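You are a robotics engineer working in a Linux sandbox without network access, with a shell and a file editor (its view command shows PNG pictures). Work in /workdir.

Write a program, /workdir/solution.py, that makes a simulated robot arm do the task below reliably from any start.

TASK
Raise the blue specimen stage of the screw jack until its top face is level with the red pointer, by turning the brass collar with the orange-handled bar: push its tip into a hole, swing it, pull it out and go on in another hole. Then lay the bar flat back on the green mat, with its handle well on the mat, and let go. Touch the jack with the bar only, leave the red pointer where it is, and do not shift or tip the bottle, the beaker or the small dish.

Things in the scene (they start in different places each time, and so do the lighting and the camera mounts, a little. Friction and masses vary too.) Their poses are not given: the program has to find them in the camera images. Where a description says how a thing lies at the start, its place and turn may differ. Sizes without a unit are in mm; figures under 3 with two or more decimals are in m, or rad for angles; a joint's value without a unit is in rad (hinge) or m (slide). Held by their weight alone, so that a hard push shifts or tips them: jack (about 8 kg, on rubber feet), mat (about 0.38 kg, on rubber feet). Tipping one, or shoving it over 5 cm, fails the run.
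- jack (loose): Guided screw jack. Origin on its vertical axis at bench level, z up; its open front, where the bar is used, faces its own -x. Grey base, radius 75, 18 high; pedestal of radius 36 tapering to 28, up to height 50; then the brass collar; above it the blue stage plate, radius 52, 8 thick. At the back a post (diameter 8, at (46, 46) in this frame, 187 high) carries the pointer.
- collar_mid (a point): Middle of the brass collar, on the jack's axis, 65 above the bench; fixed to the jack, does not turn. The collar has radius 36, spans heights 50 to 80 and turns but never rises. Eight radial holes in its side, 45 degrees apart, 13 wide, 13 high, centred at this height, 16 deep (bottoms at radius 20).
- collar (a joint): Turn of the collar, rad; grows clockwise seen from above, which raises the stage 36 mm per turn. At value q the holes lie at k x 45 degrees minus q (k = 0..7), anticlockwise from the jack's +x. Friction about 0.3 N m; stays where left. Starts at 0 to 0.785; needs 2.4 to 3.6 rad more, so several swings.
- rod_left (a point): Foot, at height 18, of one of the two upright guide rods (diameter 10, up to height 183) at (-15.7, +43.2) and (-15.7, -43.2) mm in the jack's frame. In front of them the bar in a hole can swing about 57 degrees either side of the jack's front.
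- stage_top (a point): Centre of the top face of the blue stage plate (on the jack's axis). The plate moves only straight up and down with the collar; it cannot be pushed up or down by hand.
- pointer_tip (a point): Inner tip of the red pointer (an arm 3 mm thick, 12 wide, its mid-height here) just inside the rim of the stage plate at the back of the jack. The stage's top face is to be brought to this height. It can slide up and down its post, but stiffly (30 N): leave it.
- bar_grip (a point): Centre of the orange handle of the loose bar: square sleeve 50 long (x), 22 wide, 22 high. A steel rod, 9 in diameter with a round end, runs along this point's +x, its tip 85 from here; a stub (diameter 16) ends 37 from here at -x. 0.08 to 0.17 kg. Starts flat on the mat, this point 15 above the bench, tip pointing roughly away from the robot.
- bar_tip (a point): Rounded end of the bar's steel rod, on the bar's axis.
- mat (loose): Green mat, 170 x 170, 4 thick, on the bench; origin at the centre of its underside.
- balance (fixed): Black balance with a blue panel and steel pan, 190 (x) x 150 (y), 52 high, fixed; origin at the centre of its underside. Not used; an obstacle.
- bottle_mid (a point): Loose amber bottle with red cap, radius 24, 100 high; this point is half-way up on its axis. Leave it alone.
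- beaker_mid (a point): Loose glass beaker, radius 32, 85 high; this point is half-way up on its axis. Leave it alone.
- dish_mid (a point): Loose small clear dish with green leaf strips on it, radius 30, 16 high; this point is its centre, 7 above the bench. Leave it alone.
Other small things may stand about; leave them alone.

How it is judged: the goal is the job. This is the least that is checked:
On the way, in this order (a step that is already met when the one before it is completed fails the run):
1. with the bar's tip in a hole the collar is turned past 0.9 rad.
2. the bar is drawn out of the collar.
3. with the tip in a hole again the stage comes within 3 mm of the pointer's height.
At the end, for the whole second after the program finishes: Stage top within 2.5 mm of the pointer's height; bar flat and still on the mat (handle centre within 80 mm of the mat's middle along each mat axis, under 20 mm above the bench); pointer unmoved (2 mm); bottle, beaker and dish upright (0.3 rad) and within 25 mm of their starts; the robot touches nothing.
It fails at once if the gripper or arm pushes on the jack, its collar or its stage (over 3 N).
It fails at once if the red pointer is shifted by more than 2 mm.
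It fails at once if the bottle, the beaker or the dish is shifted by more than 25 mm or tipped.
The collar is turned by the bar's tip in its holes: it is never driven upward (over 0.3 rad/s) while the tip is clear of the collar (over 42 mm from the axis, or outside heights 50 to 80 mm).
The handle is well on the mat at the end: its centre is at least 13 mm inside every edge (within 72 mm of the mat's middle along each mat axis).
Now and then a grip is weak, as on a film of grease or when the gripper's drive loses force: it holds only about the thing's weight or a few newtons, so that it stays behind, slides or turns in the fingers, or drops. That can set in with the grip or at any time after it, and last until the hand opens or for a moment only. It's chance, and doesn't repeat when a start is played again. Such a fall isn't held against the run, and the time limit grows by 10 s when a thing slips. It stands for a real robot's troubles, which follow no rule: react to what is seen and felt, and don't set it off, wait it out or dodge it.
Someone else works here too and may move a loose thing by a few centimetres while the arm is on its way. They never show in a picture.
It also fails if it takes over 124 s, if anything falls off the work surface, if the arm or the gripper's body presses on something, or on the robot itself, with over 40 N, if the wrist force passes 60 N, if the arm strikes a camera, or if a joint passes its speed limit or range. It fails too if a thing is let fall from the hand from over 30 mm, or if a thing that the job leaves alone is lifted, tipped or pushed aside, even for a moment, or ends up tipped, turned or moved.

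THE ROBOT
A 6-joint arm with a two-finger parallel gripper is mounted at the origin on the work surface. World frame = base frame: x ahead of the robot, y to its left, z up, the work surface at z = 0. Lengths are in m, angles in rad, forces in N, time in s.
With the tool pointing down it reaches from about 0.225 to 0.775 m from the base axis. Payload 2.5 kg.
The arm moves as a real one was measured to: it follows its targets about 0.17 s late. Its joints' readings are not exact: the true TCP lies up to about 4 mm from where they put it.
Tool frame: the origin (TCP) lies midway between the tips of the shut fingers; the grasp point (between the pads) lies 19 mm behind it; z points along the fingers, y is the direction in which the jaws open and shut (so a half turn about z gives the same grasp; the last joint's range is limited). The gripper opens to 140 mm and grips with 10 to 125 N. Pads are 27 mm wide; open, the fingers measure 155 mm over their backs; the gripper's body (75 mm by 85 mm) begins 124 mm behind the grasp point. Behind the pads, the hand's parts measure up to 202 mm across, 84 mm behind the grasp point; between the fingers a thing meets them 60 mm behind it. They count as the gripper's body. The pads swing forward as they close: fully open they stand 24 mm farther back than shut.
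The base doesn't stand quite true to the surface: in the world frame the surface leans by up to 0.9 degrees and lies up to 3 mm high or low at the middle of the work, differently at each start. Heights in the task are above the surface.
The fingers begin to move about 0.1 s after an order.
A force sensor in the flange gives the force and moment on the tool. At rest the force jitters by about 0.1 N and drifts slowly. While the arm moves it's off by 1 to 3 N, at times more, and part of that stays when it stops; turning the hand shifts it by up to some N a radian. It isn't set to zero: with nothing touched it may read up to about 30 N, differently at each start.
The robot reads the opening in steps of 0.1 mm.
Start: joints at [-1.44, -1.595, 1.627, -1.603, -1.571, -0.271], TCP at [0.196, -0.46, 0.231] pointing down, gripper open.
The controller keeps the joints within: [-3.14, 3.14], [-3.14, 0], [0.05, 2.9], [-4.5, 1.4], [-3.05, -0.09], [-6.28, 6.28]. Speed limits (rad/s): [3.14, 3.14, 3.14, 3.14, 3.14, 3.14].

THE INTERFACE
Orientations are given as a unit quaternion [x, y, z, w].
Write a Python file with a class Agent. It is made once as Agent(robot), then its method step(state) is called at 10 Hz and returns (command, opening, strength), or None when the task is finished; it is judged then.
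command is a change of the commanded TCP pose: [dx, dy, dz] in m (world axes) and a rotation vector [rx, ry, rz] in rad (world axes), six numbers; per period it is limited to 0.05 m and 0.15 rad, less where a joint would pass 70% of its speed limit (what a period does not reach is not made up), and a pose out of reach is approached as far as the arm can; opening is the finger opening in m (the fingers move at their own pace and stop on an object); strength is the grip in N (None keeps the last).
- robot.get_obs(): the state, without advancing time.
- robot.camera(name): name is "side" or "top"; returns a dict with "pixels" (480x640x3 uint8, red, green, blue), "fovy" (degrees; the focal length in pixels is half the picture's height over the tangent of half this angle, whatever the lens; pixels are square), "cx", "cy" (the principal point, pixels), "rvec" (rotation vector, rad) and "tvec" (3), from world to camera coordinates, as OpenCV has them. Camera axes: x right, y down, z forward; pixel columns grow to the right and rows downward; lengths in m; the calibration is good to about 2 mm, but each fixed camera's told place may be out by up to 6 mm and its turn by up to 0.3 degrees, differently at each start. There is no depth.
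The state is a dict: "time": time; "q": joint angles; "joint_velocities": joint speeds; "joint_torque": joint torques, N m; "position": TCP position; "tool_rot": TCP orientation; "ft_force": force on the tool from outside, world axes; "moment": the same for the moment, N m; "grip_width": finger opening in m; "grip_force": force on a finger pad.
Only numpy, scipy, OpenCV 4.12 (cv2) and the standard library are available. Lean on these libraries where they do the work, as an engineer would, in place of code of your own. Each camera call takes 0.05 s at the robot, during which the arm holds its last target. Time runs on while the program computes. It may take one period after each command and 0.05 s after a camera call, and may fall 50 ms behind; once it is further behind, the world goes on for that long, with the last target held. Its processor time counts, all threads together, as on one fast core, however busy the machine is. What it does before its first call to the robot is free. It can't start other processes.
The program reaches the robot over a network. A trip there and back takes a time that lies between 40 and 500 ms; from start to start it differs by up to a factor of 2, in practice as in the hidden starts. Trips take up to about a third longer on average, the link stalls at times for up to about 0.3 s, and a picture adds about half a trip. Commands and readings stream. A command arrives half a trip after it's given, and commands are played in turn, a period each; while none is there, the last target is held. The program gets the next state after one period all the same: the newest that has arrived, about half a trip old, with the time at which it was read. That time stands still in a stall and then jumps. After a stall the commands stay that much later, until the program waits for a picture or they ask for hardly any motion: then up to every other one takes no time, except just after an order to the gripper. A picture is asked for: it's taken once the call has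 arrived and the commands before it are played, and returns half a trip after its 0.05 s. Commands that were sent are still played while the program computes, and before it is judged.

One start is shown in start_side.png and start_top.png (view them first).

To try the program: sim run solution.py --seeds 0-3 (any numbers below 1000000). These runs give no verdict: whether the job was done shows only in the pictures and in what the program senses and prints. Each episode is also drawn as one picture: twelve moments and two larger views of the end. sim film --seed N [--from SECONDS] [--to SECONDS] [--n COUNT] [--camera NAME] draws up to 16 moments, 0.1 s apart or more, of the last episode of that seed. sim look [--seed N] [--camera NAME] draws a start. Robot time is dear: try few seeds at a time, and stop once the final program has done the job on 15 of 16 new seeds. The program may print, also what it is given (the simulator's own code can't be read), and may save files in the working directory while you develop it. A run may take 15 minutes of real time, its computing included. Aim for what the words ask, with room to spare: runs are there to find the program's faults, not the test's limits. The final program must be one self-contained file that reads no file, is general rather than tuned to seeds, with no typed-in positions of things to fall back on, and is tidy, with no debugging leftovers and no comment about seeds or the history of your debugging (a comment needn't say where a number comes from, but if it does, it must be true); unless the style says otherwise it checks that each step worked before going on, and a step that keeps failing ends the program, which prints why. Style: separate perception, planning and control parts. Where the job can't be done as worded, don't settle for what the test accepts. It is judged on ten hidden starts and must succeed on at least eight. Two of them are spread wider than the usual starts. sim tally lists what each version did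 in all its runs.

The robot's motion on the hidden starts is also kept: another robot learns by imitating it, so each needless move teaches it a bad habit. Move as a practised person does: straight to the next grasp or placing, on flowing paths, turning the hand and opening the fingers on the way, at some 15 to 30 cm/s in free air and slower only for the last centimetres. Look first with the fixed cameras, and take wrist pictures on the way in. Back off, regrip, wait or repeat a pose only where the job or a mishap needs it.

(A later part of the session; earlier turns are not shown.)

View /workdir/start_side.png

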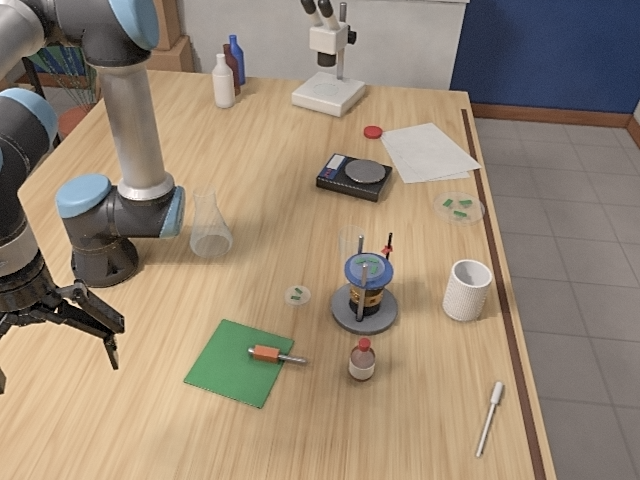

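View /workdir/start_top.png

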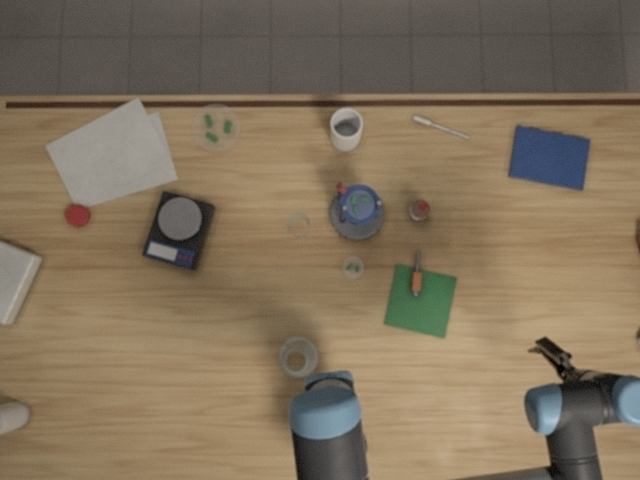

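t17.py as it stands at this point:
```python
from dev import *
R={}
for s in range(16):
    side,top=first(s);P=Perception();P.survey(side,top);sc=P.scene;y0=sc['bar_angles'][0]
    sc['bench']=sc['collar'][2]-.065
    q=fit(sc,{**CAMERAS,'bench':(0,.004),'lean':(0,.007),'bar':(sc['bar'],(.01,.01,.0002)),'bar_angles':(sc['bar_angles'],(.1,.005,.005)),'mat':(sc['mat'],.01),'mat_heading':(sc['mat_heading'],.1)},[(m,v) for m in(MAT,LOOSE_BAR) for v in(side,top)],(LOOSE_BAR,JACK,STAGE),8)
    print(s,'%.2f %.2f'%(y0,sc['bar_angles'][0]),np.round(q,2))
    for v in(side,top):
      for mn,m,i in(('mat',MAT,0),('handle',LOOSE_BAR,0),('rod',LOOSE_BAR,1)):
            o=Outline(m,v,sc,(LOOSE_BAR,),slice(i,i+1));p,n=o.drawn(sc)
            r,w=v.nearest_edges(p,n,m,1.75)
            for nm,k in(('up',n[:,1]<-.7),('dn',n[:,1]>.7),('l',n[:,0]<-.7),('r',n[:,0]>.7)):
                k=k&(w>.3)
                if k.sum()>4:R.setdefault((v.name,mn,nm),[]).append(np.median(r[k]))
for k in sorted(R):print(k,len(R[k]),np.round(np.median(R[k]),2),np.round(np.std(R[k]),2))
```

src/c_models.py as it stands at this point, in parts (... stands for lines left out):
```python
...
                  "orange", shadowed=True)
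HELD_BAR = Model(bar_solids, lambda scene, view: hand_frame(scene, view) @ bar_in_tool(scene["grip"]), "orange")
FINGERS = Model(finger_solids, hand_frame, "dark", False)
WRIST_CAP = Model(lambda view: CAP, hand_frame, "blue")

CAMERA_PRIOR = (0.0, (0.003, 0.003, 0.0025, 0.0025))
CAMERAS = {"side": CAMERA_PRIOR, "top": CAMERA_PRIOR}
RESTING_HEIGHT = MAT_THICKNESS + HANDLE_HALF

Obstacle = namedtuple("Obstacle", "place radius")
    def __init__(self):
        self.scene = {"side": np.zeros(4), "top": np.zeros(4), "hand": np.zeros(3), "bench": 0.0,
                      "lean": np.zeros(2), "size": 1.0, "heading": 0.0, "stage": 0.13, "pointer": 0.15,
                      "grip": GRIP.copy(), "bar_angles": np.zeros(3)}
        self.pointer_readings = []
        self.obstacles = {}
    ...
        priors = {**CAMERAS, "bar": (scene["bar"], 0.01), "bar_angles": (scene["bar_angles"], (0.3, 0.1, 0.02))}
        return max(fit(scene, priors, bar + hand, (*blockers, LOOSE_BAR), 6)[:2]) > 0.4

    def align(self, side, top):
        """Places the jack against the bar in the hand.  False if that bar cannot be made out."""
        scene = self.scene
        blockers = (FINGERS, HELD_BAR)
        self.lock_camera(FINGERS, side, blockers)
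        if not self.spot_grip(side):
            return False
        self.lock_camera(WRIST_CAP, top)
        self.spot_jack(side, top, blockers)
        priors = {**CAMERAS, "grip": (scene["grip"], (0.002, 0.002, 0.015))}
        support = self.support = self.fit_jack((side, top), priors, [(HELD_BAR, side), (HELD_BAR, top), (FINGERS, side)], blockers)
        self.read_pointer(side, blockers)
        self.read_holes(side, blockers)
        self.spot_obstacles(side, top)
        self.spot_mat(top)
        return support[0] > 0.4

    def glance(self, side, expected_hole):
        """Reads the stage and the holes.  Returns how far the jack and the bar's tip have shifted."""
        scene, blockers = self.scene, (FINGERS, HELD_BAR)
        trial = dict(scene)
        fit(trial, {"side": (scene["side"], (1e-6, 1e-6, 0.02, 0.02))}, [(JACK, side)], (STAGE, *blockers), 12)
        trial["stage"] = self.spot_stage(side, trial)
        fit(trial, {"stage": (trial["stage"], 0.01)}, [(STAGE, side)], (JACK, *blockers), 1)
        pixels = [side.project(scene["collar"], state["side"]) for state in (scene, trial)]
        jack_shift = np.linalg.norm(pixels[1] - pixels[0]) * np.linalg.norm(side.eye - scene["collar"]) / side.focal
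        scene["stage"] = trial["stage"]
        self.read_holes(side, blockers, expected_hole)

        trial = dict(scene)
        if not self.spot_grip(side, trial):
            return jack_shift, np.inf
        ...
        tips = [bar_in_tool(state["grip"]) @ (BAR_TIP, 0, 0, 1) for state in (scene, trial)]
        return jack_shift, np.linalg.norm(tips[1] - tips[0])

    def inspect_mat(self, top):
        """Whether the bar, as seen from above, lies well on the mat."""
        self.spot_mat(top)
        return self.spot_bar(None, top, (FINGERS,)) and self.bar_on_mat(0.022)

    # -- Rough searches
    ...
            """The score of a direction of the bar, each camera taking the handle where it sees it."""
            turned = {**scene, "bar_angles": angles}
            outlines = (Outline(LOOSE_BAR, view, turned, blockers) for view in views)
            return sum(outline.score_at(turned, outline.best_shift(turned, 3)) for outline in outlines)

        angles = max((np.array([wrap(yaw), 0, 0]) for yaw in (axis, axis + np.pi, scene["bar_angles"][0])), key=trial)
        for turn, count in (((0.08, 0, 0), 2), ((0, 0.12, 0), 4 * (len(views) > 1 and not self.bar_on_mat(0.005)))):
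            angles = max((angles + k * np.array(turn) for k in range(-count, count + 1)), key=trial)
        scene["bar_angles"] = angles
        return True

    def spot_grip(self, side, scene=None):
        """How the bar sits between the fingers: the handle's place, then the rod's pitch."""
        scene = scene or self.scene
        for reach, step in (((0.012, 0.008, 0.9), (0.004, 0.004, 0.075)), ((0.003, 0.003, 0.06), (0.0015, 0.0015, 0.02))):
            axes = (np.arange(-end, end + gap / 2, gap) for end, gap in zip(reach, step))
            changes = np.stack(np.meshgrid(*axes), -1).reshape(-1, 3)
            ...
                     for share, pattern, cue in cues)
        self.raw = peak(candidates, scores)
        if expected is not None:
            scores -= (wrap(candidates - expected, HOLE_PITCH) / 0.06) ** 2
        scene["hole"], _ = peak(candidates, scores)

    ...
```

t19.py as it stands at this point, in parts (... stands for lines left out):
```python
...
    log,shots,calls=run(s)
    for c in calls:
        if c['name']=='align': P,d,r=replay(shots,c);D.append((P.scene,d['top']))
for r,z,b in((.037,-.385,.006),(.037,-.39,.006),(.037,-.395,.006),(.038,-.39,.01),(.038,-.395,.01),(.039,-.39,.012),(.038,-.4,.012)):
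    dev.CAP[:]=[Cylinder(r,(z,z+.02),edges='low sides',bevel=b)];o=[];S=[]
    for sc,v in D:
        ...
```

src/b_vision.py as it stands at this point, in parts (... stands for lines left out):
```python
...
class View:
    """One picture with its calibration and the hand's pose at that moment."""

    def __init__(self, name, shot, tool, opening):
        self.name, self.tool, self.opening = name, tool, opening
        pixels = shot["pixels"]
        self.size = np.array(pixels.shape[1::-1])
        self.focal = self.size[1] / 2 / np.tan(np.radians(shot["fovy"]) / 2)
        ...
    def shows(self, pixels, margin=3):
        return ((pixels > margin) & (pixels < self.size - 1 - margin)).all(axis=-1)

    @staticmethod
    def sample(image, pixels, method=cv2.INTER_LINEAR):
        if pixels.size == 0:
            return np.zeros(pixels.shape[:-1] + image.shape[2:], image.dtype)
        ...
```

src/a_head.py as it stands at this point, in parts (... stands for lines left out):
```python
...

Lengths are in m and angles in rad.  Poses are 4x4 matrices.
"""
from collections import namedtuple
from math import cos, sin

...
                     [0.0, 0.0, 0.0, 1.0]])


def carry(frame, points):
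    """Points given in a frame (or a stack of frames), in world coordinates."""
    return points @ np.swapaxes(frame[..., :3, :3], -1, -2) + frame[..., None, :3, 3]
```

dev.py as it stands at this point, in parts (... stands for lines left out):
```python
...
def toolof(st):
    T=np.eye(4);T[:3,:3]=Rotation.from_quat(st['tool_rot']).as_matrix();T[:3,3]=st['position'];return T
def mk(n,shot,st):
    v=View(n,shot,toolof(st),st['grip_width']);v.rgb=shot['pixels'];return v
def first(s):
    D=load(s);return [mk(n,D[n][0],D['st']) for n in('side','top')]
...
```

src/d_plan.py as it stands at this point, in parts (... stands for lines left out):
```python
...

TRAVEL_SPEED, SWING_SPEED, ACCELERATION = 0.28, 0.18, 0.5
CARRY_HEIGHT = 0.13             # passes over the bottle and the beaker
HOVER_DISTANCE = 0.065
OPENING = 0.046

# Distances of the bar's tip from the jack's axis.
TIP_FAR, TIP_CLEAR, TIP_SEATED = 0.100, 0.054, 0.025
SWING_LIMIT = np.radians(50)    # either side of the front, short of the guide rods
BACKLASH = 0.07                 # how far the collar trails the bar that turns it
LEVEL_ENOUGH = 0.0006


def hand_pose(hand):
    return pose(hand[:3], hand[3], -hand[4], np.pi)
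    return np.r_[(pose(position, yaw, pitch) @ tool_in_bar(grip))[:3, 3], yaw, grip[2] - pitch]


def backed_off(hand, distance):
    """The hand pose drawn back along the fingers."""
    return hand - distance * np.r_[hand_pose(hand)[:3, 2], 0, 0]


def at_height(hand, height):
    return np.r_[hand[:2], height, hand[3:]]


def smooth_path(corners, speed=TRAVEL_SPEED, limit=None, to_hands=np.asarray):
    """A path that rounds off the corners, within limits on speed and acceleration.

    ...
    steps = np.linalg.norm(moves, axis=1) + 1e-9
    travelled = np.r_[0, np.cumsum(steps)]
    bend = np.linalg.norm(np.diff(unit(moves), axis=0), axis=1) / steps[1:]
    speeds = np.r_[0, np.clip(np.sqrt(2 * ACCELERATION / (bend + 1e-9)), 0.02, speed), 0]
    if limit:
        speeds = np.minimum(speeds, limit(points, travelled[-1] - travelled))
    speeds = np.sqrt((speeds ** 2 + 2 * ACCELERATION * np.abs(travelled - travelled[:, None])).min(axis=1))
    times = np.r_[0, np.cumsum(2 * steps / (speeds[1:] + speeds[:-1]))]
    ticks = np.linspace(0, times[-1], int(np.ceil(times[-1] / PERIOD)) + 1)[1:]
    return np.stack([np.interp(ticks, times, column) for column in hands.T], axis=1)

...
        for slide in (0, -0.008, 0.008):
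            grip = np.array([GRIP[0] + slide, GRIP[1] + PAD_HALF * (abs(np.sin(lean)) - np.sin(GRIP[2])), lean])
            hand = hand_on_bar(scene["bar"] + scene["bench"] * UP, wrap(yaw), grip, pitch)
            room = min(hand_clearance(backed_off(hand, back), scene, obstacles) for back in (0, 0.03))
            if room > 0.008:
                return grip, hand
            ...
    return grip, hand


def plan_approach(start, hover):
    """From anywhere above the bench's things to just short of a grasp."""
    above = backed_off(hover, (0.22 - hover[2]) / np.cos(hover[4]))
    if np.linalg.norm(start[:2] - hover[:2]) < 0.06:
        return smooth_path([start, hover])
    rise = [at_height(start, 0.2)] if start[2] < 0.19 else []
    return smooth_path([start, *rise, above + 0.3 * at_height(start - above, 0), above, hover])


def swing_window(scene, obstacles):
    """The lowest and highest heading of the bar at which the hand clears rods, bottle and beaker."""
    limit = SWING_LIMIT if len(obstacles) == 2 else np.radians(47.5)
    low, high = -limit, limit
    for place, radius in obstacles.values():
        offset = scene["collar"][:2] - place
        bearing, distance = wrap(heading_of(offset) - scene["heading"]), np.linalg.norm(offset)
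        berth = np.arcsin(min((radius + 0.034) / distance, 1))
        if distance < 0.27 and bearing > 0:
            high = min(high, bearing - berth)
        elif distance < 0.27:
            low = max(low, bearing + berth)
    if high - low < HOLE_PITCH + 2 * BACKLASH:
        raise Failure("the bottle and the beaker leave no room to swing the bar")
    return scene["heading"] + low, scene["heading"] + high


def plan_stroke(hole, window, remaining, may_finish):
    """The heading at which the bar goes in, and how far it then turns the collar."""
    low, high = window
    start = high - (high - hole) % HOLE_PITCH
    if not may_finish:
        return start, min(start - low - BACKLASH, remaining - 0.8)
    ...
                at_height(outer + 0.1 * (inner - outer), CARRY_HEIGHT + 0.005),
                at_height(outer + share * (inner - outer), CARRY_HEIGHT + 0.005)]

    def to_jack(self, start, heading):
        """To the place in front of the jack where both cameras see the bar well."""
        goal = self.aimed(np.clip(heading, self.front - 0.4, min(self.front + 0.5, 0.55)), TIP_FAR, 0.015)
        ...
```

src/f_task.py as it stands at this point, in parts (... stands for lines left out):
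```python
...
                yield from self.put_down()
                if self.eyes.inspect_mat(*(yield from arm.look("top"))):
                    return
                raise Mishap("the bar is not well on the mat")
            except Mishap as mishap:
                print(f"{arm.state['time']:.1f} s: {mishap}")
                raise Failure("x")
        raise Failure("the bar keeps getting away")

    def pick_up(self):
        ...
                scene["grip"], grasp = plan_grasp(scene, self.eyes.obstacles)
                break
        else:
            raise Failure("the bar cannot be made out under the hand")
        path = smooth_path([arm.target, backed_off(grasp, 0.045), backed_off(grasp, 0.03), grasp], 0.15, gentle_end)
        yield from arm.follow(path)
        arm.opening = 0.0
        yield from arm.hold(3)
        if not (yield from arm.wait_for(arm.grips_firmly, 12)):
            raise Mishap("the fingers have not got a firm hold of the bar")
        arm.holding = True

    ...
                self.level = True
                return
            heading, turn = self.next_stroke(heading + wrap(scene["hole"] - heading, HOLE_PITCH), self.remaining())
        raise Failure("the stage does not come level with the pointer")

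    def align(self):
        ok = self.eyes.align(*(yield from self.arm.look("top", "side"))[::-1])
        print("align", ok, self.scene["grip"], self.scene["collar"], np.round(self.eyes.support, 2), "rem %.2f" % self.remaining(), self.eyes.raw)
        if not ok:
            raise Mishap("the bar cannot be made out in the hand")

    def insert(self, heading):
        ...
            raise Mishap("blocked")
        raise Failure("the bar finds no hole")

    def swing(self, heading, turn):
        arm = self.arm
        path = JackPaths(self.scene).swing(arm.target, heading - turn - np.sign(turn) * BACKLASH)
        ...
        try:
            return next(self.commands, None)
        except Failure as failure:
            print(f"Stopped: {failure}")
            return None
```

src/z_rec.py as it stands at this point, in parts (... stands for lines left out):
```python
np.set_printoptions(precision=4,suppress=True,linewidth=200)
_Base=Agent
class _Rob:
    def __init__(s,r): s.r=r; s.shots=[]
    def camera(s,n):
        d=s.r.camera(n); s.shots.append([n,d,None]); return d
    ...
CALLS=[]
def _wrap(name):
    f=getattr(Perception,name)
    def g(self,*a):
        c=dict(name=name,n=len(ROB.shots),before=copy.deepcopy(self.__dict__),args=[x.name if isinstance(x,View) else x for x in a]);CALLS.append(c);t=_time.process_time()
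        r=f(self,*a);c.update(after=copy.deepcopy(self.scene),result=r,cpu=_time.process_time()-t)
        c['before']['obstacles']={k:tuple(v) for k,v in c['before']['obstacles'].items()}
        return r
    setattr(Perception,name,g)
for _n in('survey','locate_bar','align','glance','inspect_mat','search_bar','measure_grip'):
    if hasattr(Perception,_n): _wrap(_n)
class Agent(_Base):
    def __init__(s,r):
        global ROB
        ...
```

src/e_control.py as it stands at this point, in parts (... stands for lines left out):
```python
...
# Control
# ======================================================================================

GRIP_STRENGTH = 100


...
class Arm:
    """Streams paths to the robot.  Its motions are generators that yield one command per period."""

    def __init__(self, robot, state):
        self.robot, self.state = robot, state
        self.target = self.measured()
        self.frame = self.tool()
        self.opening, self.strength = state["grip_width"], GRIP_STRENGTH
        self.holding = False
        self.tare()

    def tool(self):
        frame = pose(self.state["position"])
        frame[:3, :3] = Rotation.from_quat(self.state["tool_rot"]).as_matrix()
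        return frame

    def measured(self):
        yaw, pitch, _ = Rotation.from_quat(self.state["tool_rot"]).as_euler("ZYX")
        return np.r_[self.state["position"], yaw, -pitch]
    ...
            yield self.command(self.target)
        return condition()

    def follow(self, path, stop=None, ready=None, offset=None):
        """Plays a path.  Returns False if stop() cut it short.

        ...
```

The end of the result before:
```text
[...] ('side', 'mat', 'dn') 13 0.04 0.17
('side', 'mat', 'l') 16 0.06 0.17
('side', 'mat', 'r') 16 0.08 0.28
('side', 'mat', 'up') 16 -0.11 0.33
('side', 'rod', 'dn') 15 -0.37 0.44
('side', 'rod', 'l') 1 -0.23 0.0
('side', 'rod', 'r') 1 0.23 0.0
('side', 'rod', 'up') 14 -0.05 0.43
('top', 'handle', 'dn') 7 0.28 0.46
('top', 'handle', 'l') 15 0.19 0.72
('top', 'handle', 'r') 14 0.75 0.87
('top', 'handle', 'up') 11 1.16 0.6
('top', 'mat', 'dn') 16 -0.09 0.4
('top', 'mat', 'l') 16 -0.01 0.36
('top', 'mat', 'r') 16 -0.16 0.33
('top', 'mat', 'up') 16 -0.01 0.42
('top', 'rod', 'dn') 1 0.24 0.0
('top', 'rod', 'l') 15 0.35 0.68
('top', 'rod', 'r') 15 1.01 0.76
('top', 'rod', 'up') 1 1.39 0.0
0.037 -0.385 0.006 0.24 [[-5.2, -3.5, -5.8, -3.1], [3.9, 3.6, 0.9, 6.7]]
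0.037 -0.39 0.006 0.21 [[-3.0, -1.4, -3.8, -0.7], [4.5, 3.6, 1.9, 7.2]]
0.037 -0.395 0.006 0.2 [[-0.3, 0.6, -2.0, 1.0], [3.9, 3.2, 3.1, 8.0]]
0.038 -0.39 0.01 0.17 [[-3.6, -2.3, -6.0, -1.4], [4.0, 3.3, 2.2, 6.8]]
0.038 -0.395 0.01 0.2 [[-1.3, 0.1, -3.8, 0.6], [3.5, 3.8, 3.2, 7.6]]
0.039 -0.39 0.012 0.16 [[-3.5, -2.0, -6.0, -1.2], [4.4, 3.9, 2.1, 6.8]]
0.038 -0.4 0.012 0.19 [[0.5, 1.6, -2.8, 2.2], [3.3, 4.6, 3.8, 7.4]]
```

```bash
cd /workdir; python3 - <<'E'
s=open('src/c_models.py').read()
i=s.index("        for turn, count in");j=s.index('        scene["bar_angles"] = angles')
s=s[:i]+'''        if len(views) > 1 and not self.bar_on_mat(0.005):
            angles = max((angles + (0, pitch, 0) for pitch in np.arange(-0.5, 0.51, 0.1)), key=trial)
'''+s[j:]
s=s.replace('''(axis, axis + np.pi, scene["bar_angles"][0])''','(axis, axis + np.pi)').replace(', "bar_angles": np.zeros(3)}','}')
s=s.replace("outline.score_at(turned, outline.best_shift(turned, 3)) for","outline.score_at(turned, outline.best_shift(turned, 3)) - 0.4 * len(outline.points) for")
open('src/c_models.py','w').write(s)
s=open('t19.py').read()
s=s.replace("((.037,-.385,.006),(.037,-.39,.006),(.037,-.395,.006),(.038,-.39,.01),(.038,-.395,.01),(.039,-.39,.012),(.038,-.4,.012))","[(r,z,.006) for r in(.039,.04,.041,.042) for z in(-.38,-.385,-.39)]")
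open('t19.py','w').write(s)
E
python3 t17.py; python3 t19.py 1 2 3 4
```

```text
0 0.22 0.19 [0.97 0.85 0.64 0.49]
1 0.56 0.60 [0.93 0.98 0.68 0.49]
2 -0.32 -0.36 [1.   0.96 0.86 0.14]
3 -0.31 -0.31 [0.93 0.94 0.84 0.42]
4 0.02 -0.00 [0.89 1.   0.86 0.48]
5 0.53 0.47 [0.83 0.79 0.56 0.14]
6 -0.10 -0.13 [1.   0.8  0.9  0.42]
7 0.31 0.28 [0.67 1.   0.96 0.44]
8 0.53 0.52 [0.72 0.86 0.91 0.41]
9 -0.18 -0.17 [0.44 0.96 0.22 0.55]
10 0.02 0.02 [0.31 0.87 0.89 0.51]
11 -0.07 -0.06 [0.99 0.94 0.7  0.43]
12 -0.65 -0.66 [0.85 0.87 0.65 0.51]
13 0.62 0.58 [0.92 0.65 0.55 0.74]
14 1.12 1.09 [0.82 0.99 0.67 0.51]
15 0.56 0.56 [0.59 0.54 0.71 0.85]
('side', 'handle', 'dn') 13 0.11 0.65
('side', 'handle', 'l') 14 -0.12 0.48
('side', 'handle', 'r') 14 -0.08 0.61
('side', 'handle', 'up') 16 0.13 0.33
('side', 'mat', 'dn') 13 -0.01 0.15
('side', 'mat', 'l') 16 0.06 0.21
('side', 'mat', 'r') 16 0.09 0.24
('side', 'mat', 'up') 16 -0.09 0.15
('side', 'rod', 'dn') 14 -0.32 0.39
('side', 'rod', 'l') 1 -0.39 0.0
('side', 'rod', 'r') 1 0.19 0.0
('side', 'rod', 'up') 14 -0.04 0.17
('top', 'handle', 'dn') 6 -0.02 0.54
('top', 'handle', 'l') 15 0.07 0.66
('top', 'handle', 'r') 13 0.83 0.93
('top', 'handle', 'up') 11 0.9 0.66
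('top', 'mat', 'dn') 16 -0.08 0.27
('top', 'mat', 'l') 16 -0.02 0.26
('top', 'mat', 'r') 16 -0.1 0.31
('top', 'mat', 'up') 16 -0.02 0.46
('top', 'rod', 'dn') 1 0.19 0.0
('top', 'rod', 'l') 15 0.26 0.54
('top', 'rod', 'r') 15 0.91 0.72
('top', 'rod', 'up') 1 1.43 0.0
0.039 -0.38 0.006 0.2 [[-6.5, -3.8, -7.4, -2.8], [6.9, 2.4, 1.7, 6.4]]
0.039 -0.385 0.006 0.2 [[-3.9, -1.7, -4.9, -1.2], [6.0, 3.0, 2.7, 7.4]]
0.039 -0.39 0.006 0.23 [[-1.7, 0.3, -3.3, 1.0], [6.4, 2.7, 3.8, 7.8]]
0.04 -0.38 0.006 0.18 [[-5.4, -2.8, -6.8, -1.9], [7.1, 3.4, 2.4, 7.2]]
0.04 -0.385 0.006 0.19 [[-3.1, -0.8, -4.8, 0.4], [6.7, 3.1, 3.5, 7.4]]
0.04 -0.39 0.006 0.2 [[-0.8, 1.5, -2.4, 2.3], [6.8, 6.1, 4.5, 8.3]]
0.041 -0.38 0.006 0.22 [[-5.1, -2.0, -6.2, -1.5], [7.5, 7.5, 3.3, 7.8]]
0.041 -0.385 0.006 0.22 [[-2.3, 0.1, -3.3, 0.6], [6.9, 7.3, 4.3, 8.4]]
0.041 -0.39 0.006 0.25 [[0.1, 2.2, -2.1, 2.8], [6.6, 7.5, 5.4, 8.7]]
0.042 -0.38 0.006 0.27 [[-3.6, -1.0, -4.0, -1.0], [6.6, 7.3, 3.4, 8.9]]
0.042 -0.385 0.006 0.25 [[-1.2, 1.2, -3.9, 1.1], [6.3, 6.6, 5.3, 9.5]]
0.042 -0.39 0.006 0.27 [[1.2, 3.2, -0.5, 2.7], [6.0, 6.9, 5.6, 10.3]]
```

```bash
cd /workdir; cat > t20.py <<'E'
from dev import *
import dev,sys
a=[];b=[];dev.CAP[:]=[Cylinder(.037,(-.39,-.37),edges='low sides',bevel=.006)]
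for s in (1,2,3,4):
    log,shots,calls=run(s)
    for c in calls:
        if c['name']=='align':
            P,d,r=replay(shots,c);v=d['top'];sc=P.scene;a.append(draw(v,sc,(WRIST_CAP,),carry(v.tool,np.array([[0,0,-.38]]))[0],60,60,8))
            o=Outline(WRIST_CAP,v,sc);p,n=o.drawn(sc);sh=o.best_shift(sc,5);print(sh,np.round(v.nearest_edges(p+sh,n,WRIST_CAP),1))
            v.rgb=np.clip(128+v.signal*150,0,255).astype(np.uint8);b.append(draw(v,sc,(WRIST_CAP,),carry(v.tool,np.array([[0,0,-.38]]))[0],60,60,8))
save('z.png',grid(a+b,4))
E
python3 t20.py | head -8
```

View /workdir/z.png

```text
[-2.3333  3.6667] [[-1.8 -0.9 -0.8 -0.8 -0.7 -0.7 -1.8 -1.8 -1.8 -1.8 -1.8 -1.8 -0.4 -1.1 -1.2 -1.1 -1.1 -1.2 -1.3 -1.4 -1.6 -1.6 -1.5 -1.4 -1.4 -1.5 -1.5 -1.4 -1.6 -1.8 -1.8 -1.8 -1.7 -1.8 -1.8 -1.8 -1.8 -1.8 -1.8
  -1.8 -1.7 -1.8 -1.8 -1.7 -1.8 -1.5 -1.1]
 [ 0.   1.   1.   1.   1.   1.   0.   0.   0.   0.   0.   0.   1.   1.   1.   1.   1.   1.   1.   1.   1.   0.   1.   1.   1.   1.   1.   1.   1.   0.   0.   0.   0.   0.   0.   0.   0.   0.   0.
   0.   0.   0.   0.   0.   0.   1.   1. ]]
[-2.3333  2.6667] [[-1.8 -1.8 -1.1 -1.1 -1.  -1.  -1.8 -1.8 -1.8 -1.8 -1.6 -1.5 -1.1 -1.7 -1.5 -1.7 -1.8 -1.8 -1.8 -1.8 -1.8 -1.8 -1.8 -1.8 -1.7 -1.5 -1.3 -1.2 -1.2 -1.3 -1.1 -1.1 -1.5 -1.5 -1.8 -1.8 -1.7 -1.7 -1.7
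  -1.7 -1.7 -1.7 -1.7 -1.7 -1.6 -1.3 -1.1]
 [ 0.   0.   1.   1.   1.   1.   0.   0.   0.   0.   1.   1.   1.   0.   1.   0.   0.   0.   0.   0.   0.   0.   0.   0.   0.   1.   1.   1.   1.   1.   1.   1.   1.   1.   0.   0.   0.   0.   0.
   0.   0.   0.   0.   0.   1.   1.   1. ]]
```

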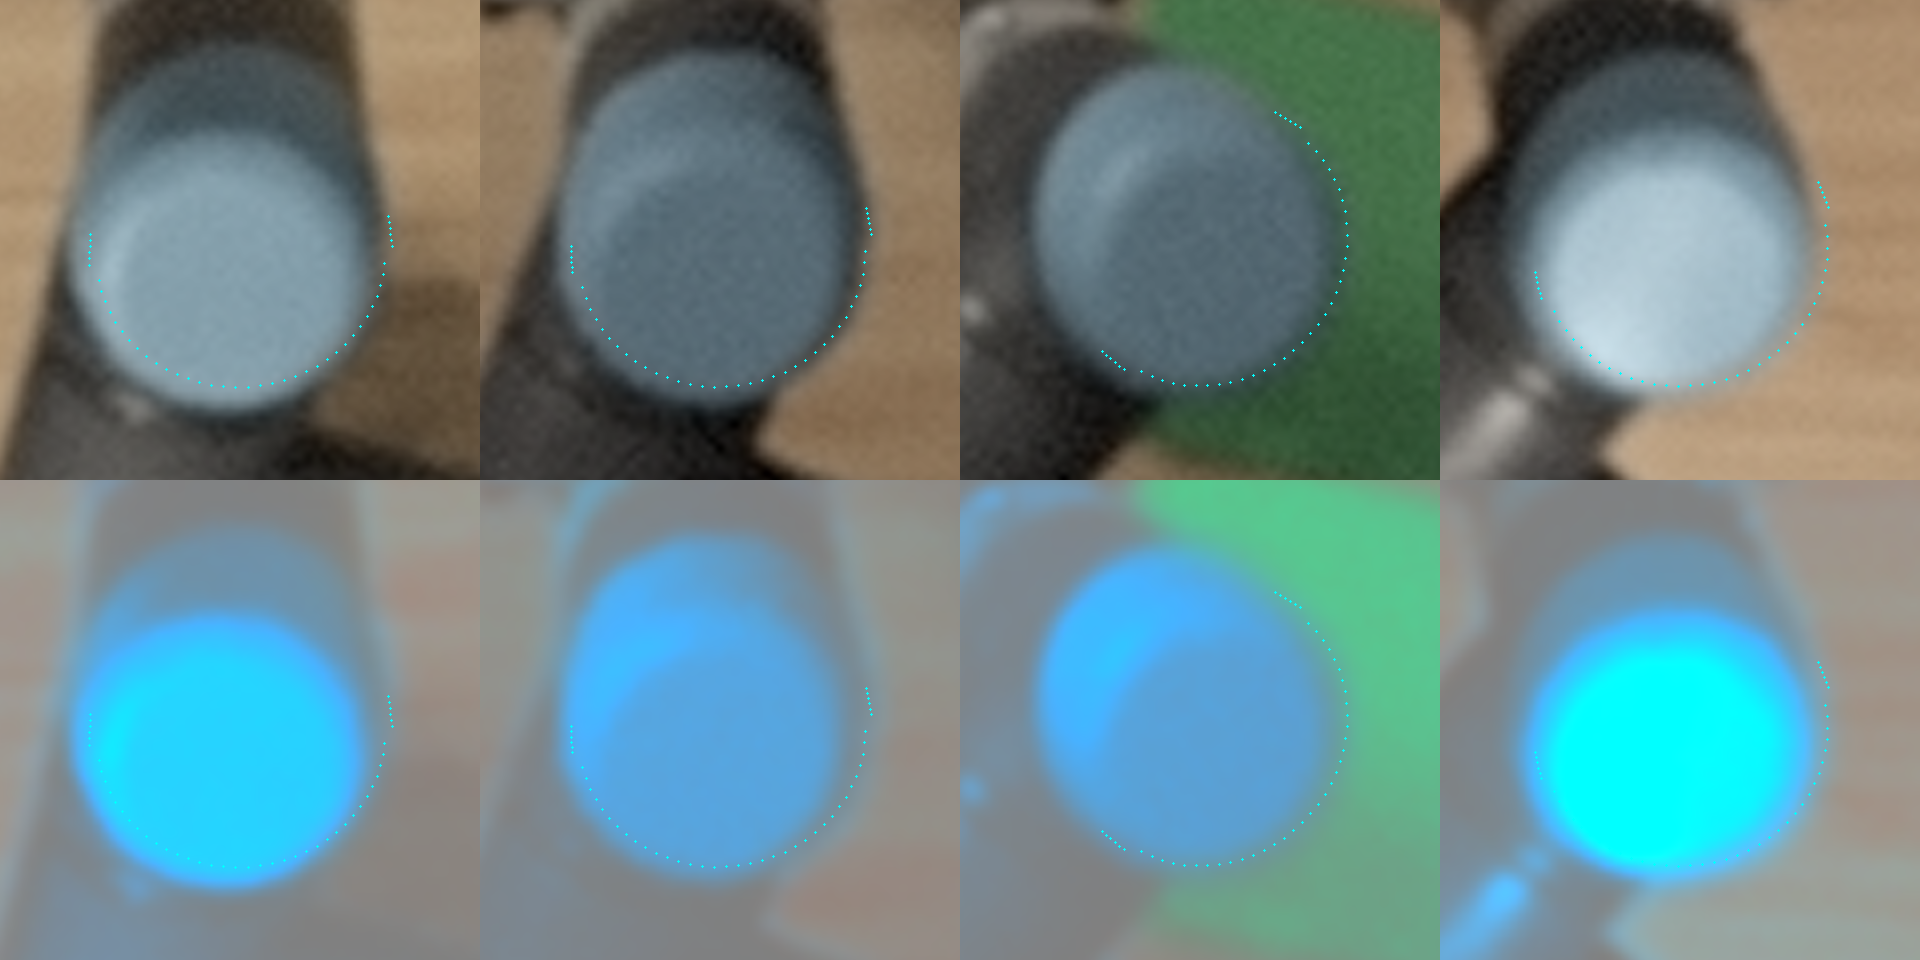

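```bash
cd /workdir; python3 - <<'E'
s=open('src/b_vision.py').read()
s=s.replace('''    def __init__(self, name, shot, tool, opening):
        self.name, self.tool, self.opening = name, tool, opening
''','''    def __init__(self, name, shot, state):
        self.name, self.tool = name, tool_pose(state)
        self.opening, self.last_joint = state["grip_width"], state["q"][5]
''')
open('src/b_vision.py','w').write(s)
s=open('src/a_head.py').read()
s=s.replace('''def carry(''','''def tool_pose(state):
    frame = pose(state["position"])
    frame[:3, :3] = Rotation.from_quat(np.array(state["tool_rot"])).as_matrix()
    return frame


def carry(''').replace("import namedtuple","import deque, namedtuple")
open('src/a_head.py','w').write(s)
s=open('dev.py').read()
s=s.replace("View(n,shot,toolof(st),st['grip_width'])","View(n,shot,st)")
open('dev.py','w').write(s)

s=open('src/c_models.py').read()
s=s.replace('Model(lambda view: CAP, hand_frame, "blue")','Model(lambda view: CAP,\n                  lambda scene, view: hand_frame(scene, view) @ pose(yaw=-view.last_joint), "blue", shadowed=True)')
s=s.replace("candidates - expected, HOLE_PITCH) / 0.06","candidates - expected, HOLE_PITCH) / 0.15")
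i=s.index('        trial = dict(scene)\n        if not self.spot_grip');j=s.index("    def inspect_mat")
s=s[:i]+'''        return jack_shift, self.read_grip(side)

    def read_grip(self, side):
        """The grip as the side camera shows it, or None if the bar cannot be made out."""
        trial = dict(self.scene)
        blockers = (JACK, STAGE, FINGERS, HELD_BAR)
        if not self.spot_grip(side, trial):
            return None
        self.support = support = fit(trial, {"hand": (0.0, 0.001), "grip": (trial["grip"], GRIP_SPREAD)},
                      [(HELD_BAR, side), (FINGERS, side)], blockers, 2)
        self.trial = trial
        return trial["grip"] if support[0] > 0.4 else None

    def search_bar(self, side, top):
        """A rough pose of a bar that may lie anywhere."""
        self.spot_mat(top)
        return self.spot_bar(side, top, (FINGERS, JACK, STAGE))

'''+s[j:]
s=s.replace("        self.read_holes(side, blockers, expected_hole)\n\n","        self.read_holes(side, blockers, expected_hole)\n")
s=s.replace("Returns how far the jack and the bar's tip have shifted.","Returns how far the jack has shifted, and the grip.")
s=s.replace('(scene["grip"], (0.002, 0.002, 0.015))','(scene["grip"], GRIP_SPREAD)').replace("RESTING_HEIGHT = ","GRIP_SPREAD = (0.002, 0.002, 0.015)\nRESTING_HEIGHT = ")
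s=s.replace("    def spot_grip(self, side, scene=None):","    @staticmethod\n    def spot_grip(side, scene):").replace("        scene = scene or self.scene\n","").replace("self.spot_grip(side):","self.spot_grip(side, scene):")
s=s.replace("def align(self, side, top):","def align(self, side, top, expected_hole):").replace("        self.read_holes(side, blockers)\n","        self.read_holes(side, blockers, expected_hole)\n")
open('src/c_models.py','w').write(s)

s=open('src/d_plan.py').read()
s=s.replace("HOVER_DISTANCE = 0.065\n","")
i=s.index("def backed_off");j=s.index("def at_height")
s=s[:i]+'''def backed_off(hand, back, up):
    """The hand pose moved back along the bar's line and up."""
    return hand + np.r_[up * UP - back * along(hand[3]), 0, 0]


def hovering(grasp):
    """Where the hand stops before a grasp: close to the bar, without hiding it from the cameras."""
    return backed_off(grasp, 0.04, 0.055)


def tip_shift(grip, other):
    """How far apart two grips put the bar's tip."""
    return np.linalg.norm((bar_in_tool(grip) - bar_in_tool(other)) @ (BAR_TIP, 0, 0, 1))


'''+s[j:]
s=s.replace("hand_clearance(backed_off(hand, back), scene, obstacles) for back in (0, 0.03))","hand_clearance(stop, scene, obstacles) for stop in (hand, hovering(hand)))")
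i=s.index("def plan_approach");j=s.index("def swing_window")
s=s[:i]+'''def plan_approach(start, hover):
    """From anywhere to the hovering pose, over everything that stands on the bench."""
    if np.linalg.norm(start[:2] - hover[:2]) < 0.06 and abs(start[3] - hover[3]) < 0.5:
        return smooth_path([start, hover])
    above = at_height(backed_off(hover, 0.03, 0), 0.21)
    rise = [at_height(start, 0.21)] if start[2] < 0.19 else []
    return smooth_path([start, *rise, at_height(0.7 * above + 0.3 * start, 0.22), above, hover])


def plan_descent(start, grasp):
    over = [backed_off(grasp, 0.025, 0.05)] if np.linalg.norm((start - hovering(grasp))[:4]) > 0.015 else []
    return smooth_path([start, *over, backed_off(grasp, 0.012, 0.03), grasp], 0.15, gentle_end)


def plan_release(scene, place, yaw, grip):
    """The last corners of the way that lays the bar flat on the mat.

    A bar that has swung far round in the fingers, or whose grip is not known, is landed tip first
    and drawn back until it lies flat.
    """
    place = np.r_[place, scene["bench"] + RESTING_HEIGHT + 0.001]
    if grip is not None and abs(grip[2] - GRIP[2]) < 0.3:
        goal = hand_on_bar(place, yaw, grip)
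        return [at_height(goal, max(goal[2], place[2] - HANDLE_HALF + 0.002 + PAD_HALF * abs(np.sin(grip[2]))))]
    goal = hand_on_bar(place + 0.005 * UP, yaw, GRIP)
    dip = 1.0 if grip is None else max(grip[2] - GRIP[2], 0.0)
    return [backed_off(goal, BAR_TIP * (np.cos(angle) - 1), BAR_TIP * np.sin(angle)) for angle in (dip, dip / 2, 0)]


'''+s[j:]
i=s.index("    def to_jack");j=s.index("    def swing(")
s=s[:i]+'''    def clear_of_stage(self, start):
        """Corners that draw the tip out from under the stage, if it is there."""
        room = np.linalg.norm(start[:2] + BAR_TIP * along(start[3])[:2] - self.collar[:2])
        return [self.station(backed_off(start, (0.09 - room) * share, 0.012 * share ** 2))
                for share in (0.4, 1) if room < 0.075]

    def lookout(self, heading):
        """The place in front of the jack where both cameras see the bar well."""
        return self.aimed(np.clip(heading, self.front - 0.4, min(self.front + 0.5, 0.45)), TIP_FAR, 0.03)

    def to_jack(self, start, heading):
        corners, goal = self.clear_of_stage(start), self.lookout(heading)
        return self.path(start, [*corners, *self.arch([self.station(start), *corners][-1], goal), goal])

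    def to_mat(self, start, landing):
        corners, landing = self.clear_of_stage(start), [self.station(hand) for hand in landing]
        here = [self.station(start), *corners][-1].copy()
        here[1] = max(here[1], TIP_FAR + BAR_TIP)
        return self.path(start, [*corners, *self.arch(landing[0], here)[::-1], *landing], limit=gentle_end)

    def into_hole(self, start, heading):
        """Creeps while the tip enters the hole's mouth."""
        mouth = self.aimed(heading, COLLAR_RADIUS)[1]
        tips = (0.062,) * bool(self.tip_distance(start) > 0.075) + (0.047, 0.04, TIP_SEATED)
        return self.path(start, [self.aimed(heading, tip) for tip in tips], 0.18, lambda points, to_go: np.interp(
            points[:, 1] - mouth, (-0.009, -0.005, 0.001, 0.04), (0.018, 0.009, 0.009, 0.18)))

'''+s[j:]
open('src/d_plan.py','w').write(s)

s=open('src/e_control.py').read()
i=s.index("    def __init__");j=s.index("    def measured")
s=s[:i]+'''    def __init__(self, robot, state):
        self.robot, self.state = robot, state
        self.target, self.frame = self.measured(), tool_pose(state)
        self.opening, self.strength = state["grip_width"], GRIP_STRENGTH
        self.holding = False
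        self.trail = deque([self.target], maxlen=3)
        self.tare()

    def update(self, state):
        self.state = state
        self.trail.append(self.measured())

'''+s[j:]
s=s.replace('''from_quat(self.state["tool_rot"])''','''from_quat(np.array(self.state["tool_rot"]))''')
i=s.index("    def follow")
s=s[:i]+'''    def follow(self, path, stop=lambda: False, ready=lambda hand: True):
        """Plays a path, waiting before a pose until ready(pose).  False if stop() cut it short."""
        for hand in path:
            for _ in range(20):
                self.check_grip()
                if stop():
                    return False
                if ready(hand):
                    break
                yield self.command(self.target)
            else:
                return False
            yield self.command(hand)
        return True

    def feels(self, force):
        return np.linalg.norm(self.force()) > force

    def move(self, path):
        """Plays a path through free air, and backs off from anything it meets."""
        if not (yield from self.follow(path, lambda: self.feels(25))):
            yield from self.back_off()
            raise Mishap("the hand has met something")

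    def back_off(self):
        """Returns to where the hand was just before the latest reading."""
        back = np.array(self.trail[0])
        back[3] = self.target[3] + wrap(back[3] - self.target[3])
        self.holding = False
        yield from self.follow(smooth_path([self.target, back], acceleration=2.0))

    def look(self, *names):
        """Takes pictures once the arm has come to rest."""
        yield from self.hold(2)
        views = {}
        for name in names:
            shot = self.robot.camera(name)
            self.update(self.robot.get_obs())
            views[name] = View(name, shot, self.state)
        self.check_grip()
        self.tare()
        return views


'''
open('src/e_control.py','w').write(s)
s=open('src/d_plan.py').read()
s=s.replace("to_hands=np.asarray):","to_hands=np.asarray, acceleration=ACCELERATION):").replace("2 * ACCELERATION","2 * acceleration")
s=s.replace("int(np.ceil(times[-1] / PERIOD)) + 1","max(int(np.ceil(times[-1] / PERIOD)), 1) + 1")
open('src/d_plan.py','w').write(s)
s=open('src/z_rec.py').read()
s=s.replace("def g(self,*a):","def g(self,*a,**k):\n        a=tuple(k[n] for n in('side','top') if n in k)+a+tuple(v for n,v in k.items() if n not in('side','top'))")
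s=s.replace(",'measure_grip'","")
s=s.replace("        c['before']['obs","        if name=='align': print('align',r,self.scene['grip'],self.scene['collar'],np.round(self.support,2),'rem %.2f'%((self.scene['pointer']-self.scene['stage'])/LEAD),np.round(self.pointer_readings,4),'hole %.2f %.2f'%(self.raw[0]-c['before']['scene']['hole'],self.raw[1]),list(self.obstacles))\n        if name=='glance': print('glance %.1f'%(r[0]*1e3),r[1],'rem %.2f'%((self.scene['pointer']-self.scene['stage'])/LEAD),'hole %.3f %.2f'%(wrap(self.raw[0]-a[1],HOLE_PITCH),self.raw[1]))\n        if name=='locate_bar': print('locate',r,'bench %.4f'%self.scene['bench'],self.scene['bar']-c['before']['scene']['bar'],self.scene['bar_angles']-c['before']['scene']['bar_angles'])\n        if name in('inspect_mat','search_bar'): print(name,r,self.scene['bar'],self.scene['bar_angles'],self.scene['bar'][:2]-self.scene['mat'])\n        c['before']['obs",1)
open('src/z_rec.py','w').write(s)
E
cat > src/f_task.py <<'E'
# ======================================================================================
# Task
# ======================================================================================

class Task:
    def __init__(self, arm):
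        self.arm = arm
        self.eyes = Perception()
        self.scene = self.eyes.scene
        self.first_height = None
        self.level = False

    def run(self):
        arm = self.arm
        self.eyes.survey(**(yield from arm.look("side", "top")))
        self.first_height = self.scene["stage"]
        troubled = False
        for _ in range(6):
            try:
                if troubled:
                    yield from self.recover()
                if not (self.level and self.eyes.bar_on_mat(MAT_MARGIN)):
                    yield from self.pick_up()
                    if not self.level:
                        yield from self.raise_stage()
                    yield from self.put_down(self.scene["grip"])
                if self.eyes.inspect_mat(**(yield from arm.look("top"))):
                    return
                raise Mishap("the bar is not well on the mat")
            except Mishap as mishap:
                print(f"{arm.state['time']:.1f} s: {mishap}")
                troubled, arm.holding = True, False
        raise Failure("the bar keeps getting away")

    # -- Taking and leaving the bar

    def pick_up(self):
        arm, scene = self.arm, self.scene
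        arm.opening, arm.strength = OPENING, GRIP_STRENGTH
        _, planned = plan_grasp(scene, self.eyes.obstacles)
        yield from arm.move(plan_approach(arm.target, hovering(planned)))
        if not self.eyes.locate_bar(**(yield from arm.look("top", "side"))):
            raise Mishap("the bar cannot be made out under the hand")
        scene["grip"], grasp = plan_grasp(scene, self.eyes.obstacles)
        if abs(grasp[3] - planned[3]) > 0.8 or np.linalg.norm((grasp - planned)[:3]) > 0.08:
            raise Mishap("the bar is not where it was")

        if not (yield from arm.follow(plan_descent(arm.target, grasp), lambda: arm.feels(12))):
            yield from arm.follow(smooth_path([arm.target, at_height(arm.target, arm.measured()[2] + 0.003)]))
        arm.opening = 0.0
        yield from arm.hold(3)
        if not (yield from arm.wait_for(arm.grips_firmly, 10)):
            yield from self.let_go()
            raise Mishap("the fingers have not got a firm hold of the bar")
        arm.holding = True

    def put_down(self, grip):
        arm, scene = self.arm, self.scene
        if np.linalg.norm(arm.target[:2] - scene["mat"]) < MAT_HALF and self.eyes.bar_on_mat(MAT_MARGIN) and not self.level:
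            landing = plan_release(scene, scene["bar"][:2], arm.target[3], grip)
            path = smooth_path([arm.target, *landing], limit=gentle_end)
        else:
            yaw = np.clip(arm.target[3], -0.35, 0.35)
            landing = plan_release(scene, scene["mat"] - 0.015 * along(yaw)[:2], yaw, grip)
            path = JackPaths(scene).to_mat(arm.target, landing)
        above = np.flatnonzero(path[:, 2] > landing[0][2] + 0.012)
        split = above[-1] + 1 if len(above) else 0
        yield from arm.move(path[:split])
        arm.holding = False
        if len(landing) > 1:
            arm.strength = LIGHT_GRIP
        yield from arm.follow(path[split:], lambda: arm.feels(15))
        yield from arm.hold(1)
        yield from self.let_go()

    def let_go(self):
        arm = self.arm
        arm.opening = OPENING
        yield from arm.hold(3)
        yield from arm.follow(smooth_path([arm.target, backed_off(arm.target, 0.012, 0.03), hovering(arm.target)]))

    def recover(self):
        """Gets the bar out of the hand and finds where it lies."""
        arm, scene = self.arm, self.scene
        paths = JackPaths(scene)
        if arm.opening == 0:
            yield from arm.back_off()
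            if paths.tip_distance(arm.target) < 0.075 and arm.target[2] > 0.05:
                heading = np.clip(arm.target[3], *swing_window(scene, self.eyes.obstacles))
                yield from arm.follow(paths.out_of_hole(arm.target, heading, [paths.aimed(heading, 0.085, 0.015)]))
            side = (yield from arm.look("side"))["side"]
            if arm.has_bar():
                yield from self.put_down(self.eyes.read_grip(side))
            else:
                arm.opening = OPENING
        for _ in range(3):
            if self.eyes.search_bar(**(yield from arm.look("top", "side"))):
                return
            yield from arm.move(plan_step_aside(arm.target))
        raise Failure("the bar is nowhere in sight")

    # -- Working the jack

    def remaining(self):
        return (self.scene["pointer"] - self.scene["stage"]) / LEAD

    def next_stroke(self, hole, remaining):
        """The job is not finished in the stroke that first takes the collar a radian on."""
        turned = (self.scene["pointer"] - self.first_height) / LEAD - remaining
        return plan_stroke(hole, swing_window(self.scene, self.eyes.obstacles), remaining, turned > 1.0)

    def raise_stage(self):
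        arm, scene = self.arm, self.scene
        heading, _ = self.next_stroke(scene["hole"], self.remaining())
        yield from arm.move(JackPaths(scene).to_jack(arm.target, heading))
        yield from self.align()
        misses = 0
        for _ in range(14):
            if self.level:
                return
            heading, turn = self.next_stroke(scene["hole"], self.remaining())
            push = yield from self.insert(heading)
            if push is None:
                yield from self.stroke(heading, turn)
            else:
                misses += 1
                yield from self.find_hole(heading, push, misses)
        raise Failure("the stage does not come level with the pointer")

    def align(self, expected_hole=None):
        """Measures the jack against the bar in the hand."""
        scene, before = self.scene, self.scene["grip"]
        if not self.eyes.align(**(yield from self.arm.look("top", "side")), expected_hole=expected_hole):
            scene["grip"] = before
            raise Mishap("the bar cannot be made out in the hand")
        if (np.abs(scene["grip"] - GRIP) > GRIP_TOLERANCE).any():
            raise Mishap("the bar sits badly in the fingers")
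        self.level = abs(self.remaining()) * LEAD < 2 * LEVEL_ENOUGH

    def look_again(self, expected_hole=None):
        arm, paths = self.arm, JackPaths(self.scene)
        heading = arm.target[3]
        yield from arm.move(paths.path(arm.target, [paths.aimed(heading, 0.075), paths.lookout(heading)]))
        yield from self.align(expected_hole)

    def insert(self, heading):
        """Pushes the tip into a hole.  If it is stopped, draws back and returns the force it met."""
        arm, paths = self.arm, JackPaths(self.scene)

        def reached():
            return paths.tip_distance(arm.measured())

        def blocked():
            return arm.force()[0] < -8 or arm.feels(20)

        def close_behind(hand):
            return paths.tip_distance(hand) > min(reached(), COLLAR_RADIUS + 0.001) - 0.0055

        if (yield from arm.follow(paths.into_hole(arm.target, heading), blocked, close_behind)):
            yield from arm.wait_for(lambda: blocked() or reached() < 0.0295, 10)
            if not blocked():
                return None
        push = arm.force()
        print("blocked", push, reached())
        yield from arm.follow(paths.path(arm.target, [paths.aimed(heading, max(reached() + 0.01, 0.046))]))
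        yield from arm.wait_for(lambda: not arm.feels(5), 8)
        return push

    def find_hole(self, heading, push, misses):
        """Corrects the aim after the tip was stopped.

        A hole's edge pushes the round tip towards the hole.  Plain wall calls for a fresh look,
        and after that for feeling round the collar.
        """
        scene = self.scene
        sideways = push[1:] / max(-push[0], 1.0) - (0.0, 0.15)
        if np.linalg.norm(sideways) > 0.35:
            left, up = 0.003 * unit(sideways)
            scene["hole"] = heading - left / COLLAR_RADIUS
            scene["collar"] = scene["collar"] + up * UP
        elif misses % 4 == 1:
            yield from self.look_again()
        else:
            scene["hole"] = heading + HOLE_PITCH / 3

    def stroke(self, heading, turn):
        """Swings the bar, draws it out, and checks the stage on the way to the next hole."""
        arm, scene, paths = self.arm, self.scene, JackPaths(self.scene)
        swing = paths.swing(arm.target, heading - turn - np.sign(turn) * BACKLASH)
        if not (yield from arm.follow(swing, lambda: arm.feels(32))):
            raise Mishap("the swing has met too much force")
        hole, expected = heading - turn, self.remaining() - turn
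        if abs(expected) * LEAD < LEVEL_ENOUGH:
            onward = [paths.aimed(hole, 0.085, 0.015)]
        else:
            heading, _ = self.next_stroke(hole, expected)
            onward = [paths.aimed(heading, TIP_CLEAR + 0.004), paths.aimed(heading, TIP_CLEAR - 0.002)]
        yield from arm.follow(paths.out_of_hole(arm.target, hole, onward))

        jack_shift, grip = self.eyes.glance(**(yield from arm.look("side")), expected_hole=hole)
        print("   expected %.2f turn %.2f" % (expected, turn))
        self.level = jack_shift < 0.003 and abs(self.remaining()) * LEAD < 2 * LEVEL_ENOUGH
        slipped = grip is None or tip_shift(grip, scene["grip"]) > 0.004
        if self.level:
            scene["grip"] = grip if slipped and grip is not None else scene["grip"]
        elif slipped or jack_shift > 0.002 or abs(self.remaining() - expected) > 0.3:
            yield from self.look_again()


class Agent:
    def __init__(self, robot):
        self.robot = robot
        self.arm = self.commands = None

    def step(self, state):
        if self.arm is None:
            self.arm = Arm(self.robot, state)
            self.commands = Task(self.arm).run()
        self.arm.update(state)
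        try:
            return next(self.commands, None)
        except Failure as failure:
            print(f"Stopped: {failure}")
            return None
E
python3 - <<'E'
s=open('/workdir/src/d_plan.py').read()
s=s.replace("LEVEL_ENOUGH = 0.0006\n","LEVEL_ENOUGH = 0.0006\nGRIP_TOLERANCE = (0.011, 0.009, 0.15)\n")
s=s.replace("def plan_descent",'''def plan_step_aside(start):
    """Up, and round the robot's base towards its right, to clear the cameras' view."""
    turned = pose(yaw=-0.45)[:2, :2] @ start[:2] * min(0.42 / np.linalg.norm(start[:2]), 1)
    return smooth_path([start, at_height(backed_off(start, 0.02, 0), 0.23), np.r_[turned, 0.23, heading_of(turned), GRIP[2]]])


def plan_descent''')
open('/workdir/src/d_plan.py','w').write(s)
s=open('/workdir/src/c_models.py').read()
s=s.replace("self.bar_on_mat(0.022)","self.bar_on_mat(MAT_MARGIN)").replace("RESTING_HEIGHT = MAT","MAT_MARGIN = 0.02\nRESTING_HEIGHT = MAT")
open('/workdir/src/c_models.py','w').write(s)
s=open('/workdir/src/e_control.py').read()
s=s.replace("GRIP_STRENGTH = 100","GRIP_STRENGTH, LIGHT_GRIP = 100, 12")
open('/workdir/src/e_control.py','w').write(s)
E
cat > t19.py <<'E'
from dev import *
import dev,sys
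from scipy.optimize import least_squares
D=[]
for s in map(int,sys.argv[1:]):
    log,shots,calls=run(s)
    for c in calls:
        if c['name']=='align':
            c['args']=c['args'][:2]+[None];P,d,r=replay(shots,c)
            if r: D.append((P.scene,d['top']))
for r in(.037,.038,.039,.04,.041):
    dev.CAP[:]=[Cylinder(r,(-.39,-.37),edges='low sides',bevel=.006)];A=[];b=[];S=[]
    for sc,v in D:
        sc=dict(sc);S+=fit(sc,{'hand':(0,(.02,.02,1e-6))},[(WRIST_CAP,v)],(),5);F=WRIST_CAP.place(sc,v);ray=F[:3,3]-.39*F[:3,2]-v.eye
        M=np.c_[np.eye(2),-ray[:2]/ray[2]];A.append(M@F[:3,:3]);b.append(sc['hand'][:2]*1e3)
    A=np.vstack(A);b=np.hstack(b);x=np.linalg.lstsq(np.vstack([A,np.eye(3)*.1]),np.r_[b,0,0,0],rcond=None)[0];res=(b-A@x).reshape(-1,2)
    print(r,np.round(np.mean(S),2),x.round(1),res.std(0).round(1),res[:,1].round(1))
E
python3 t19.py 1 2 3 4
```

```text
0.037 0.52 [-4.8 -3.5 -9.7] [1.  0.6] [-0.5  0.3 -0.8  0.8]
0.038 0.62 [-4.8 -3.5 -7.2] [1.  0.7] [-0.6  0.4 -0.8  0.8]
0.039 0.64 [-4.3 -3.8 -5.6] [1.1 0.5] [-0.3  0.1 -0.7  0.7]
0.04 0.56 [-4.4 -4.3 -3.6] [1.1 0.8] [-0.5  0.4 -0.9  1. ]
0.041 0.54 [-4.2 -5.  -1.9] [1.  0.9] [-0.7  0.6 -1.   1.1]
```

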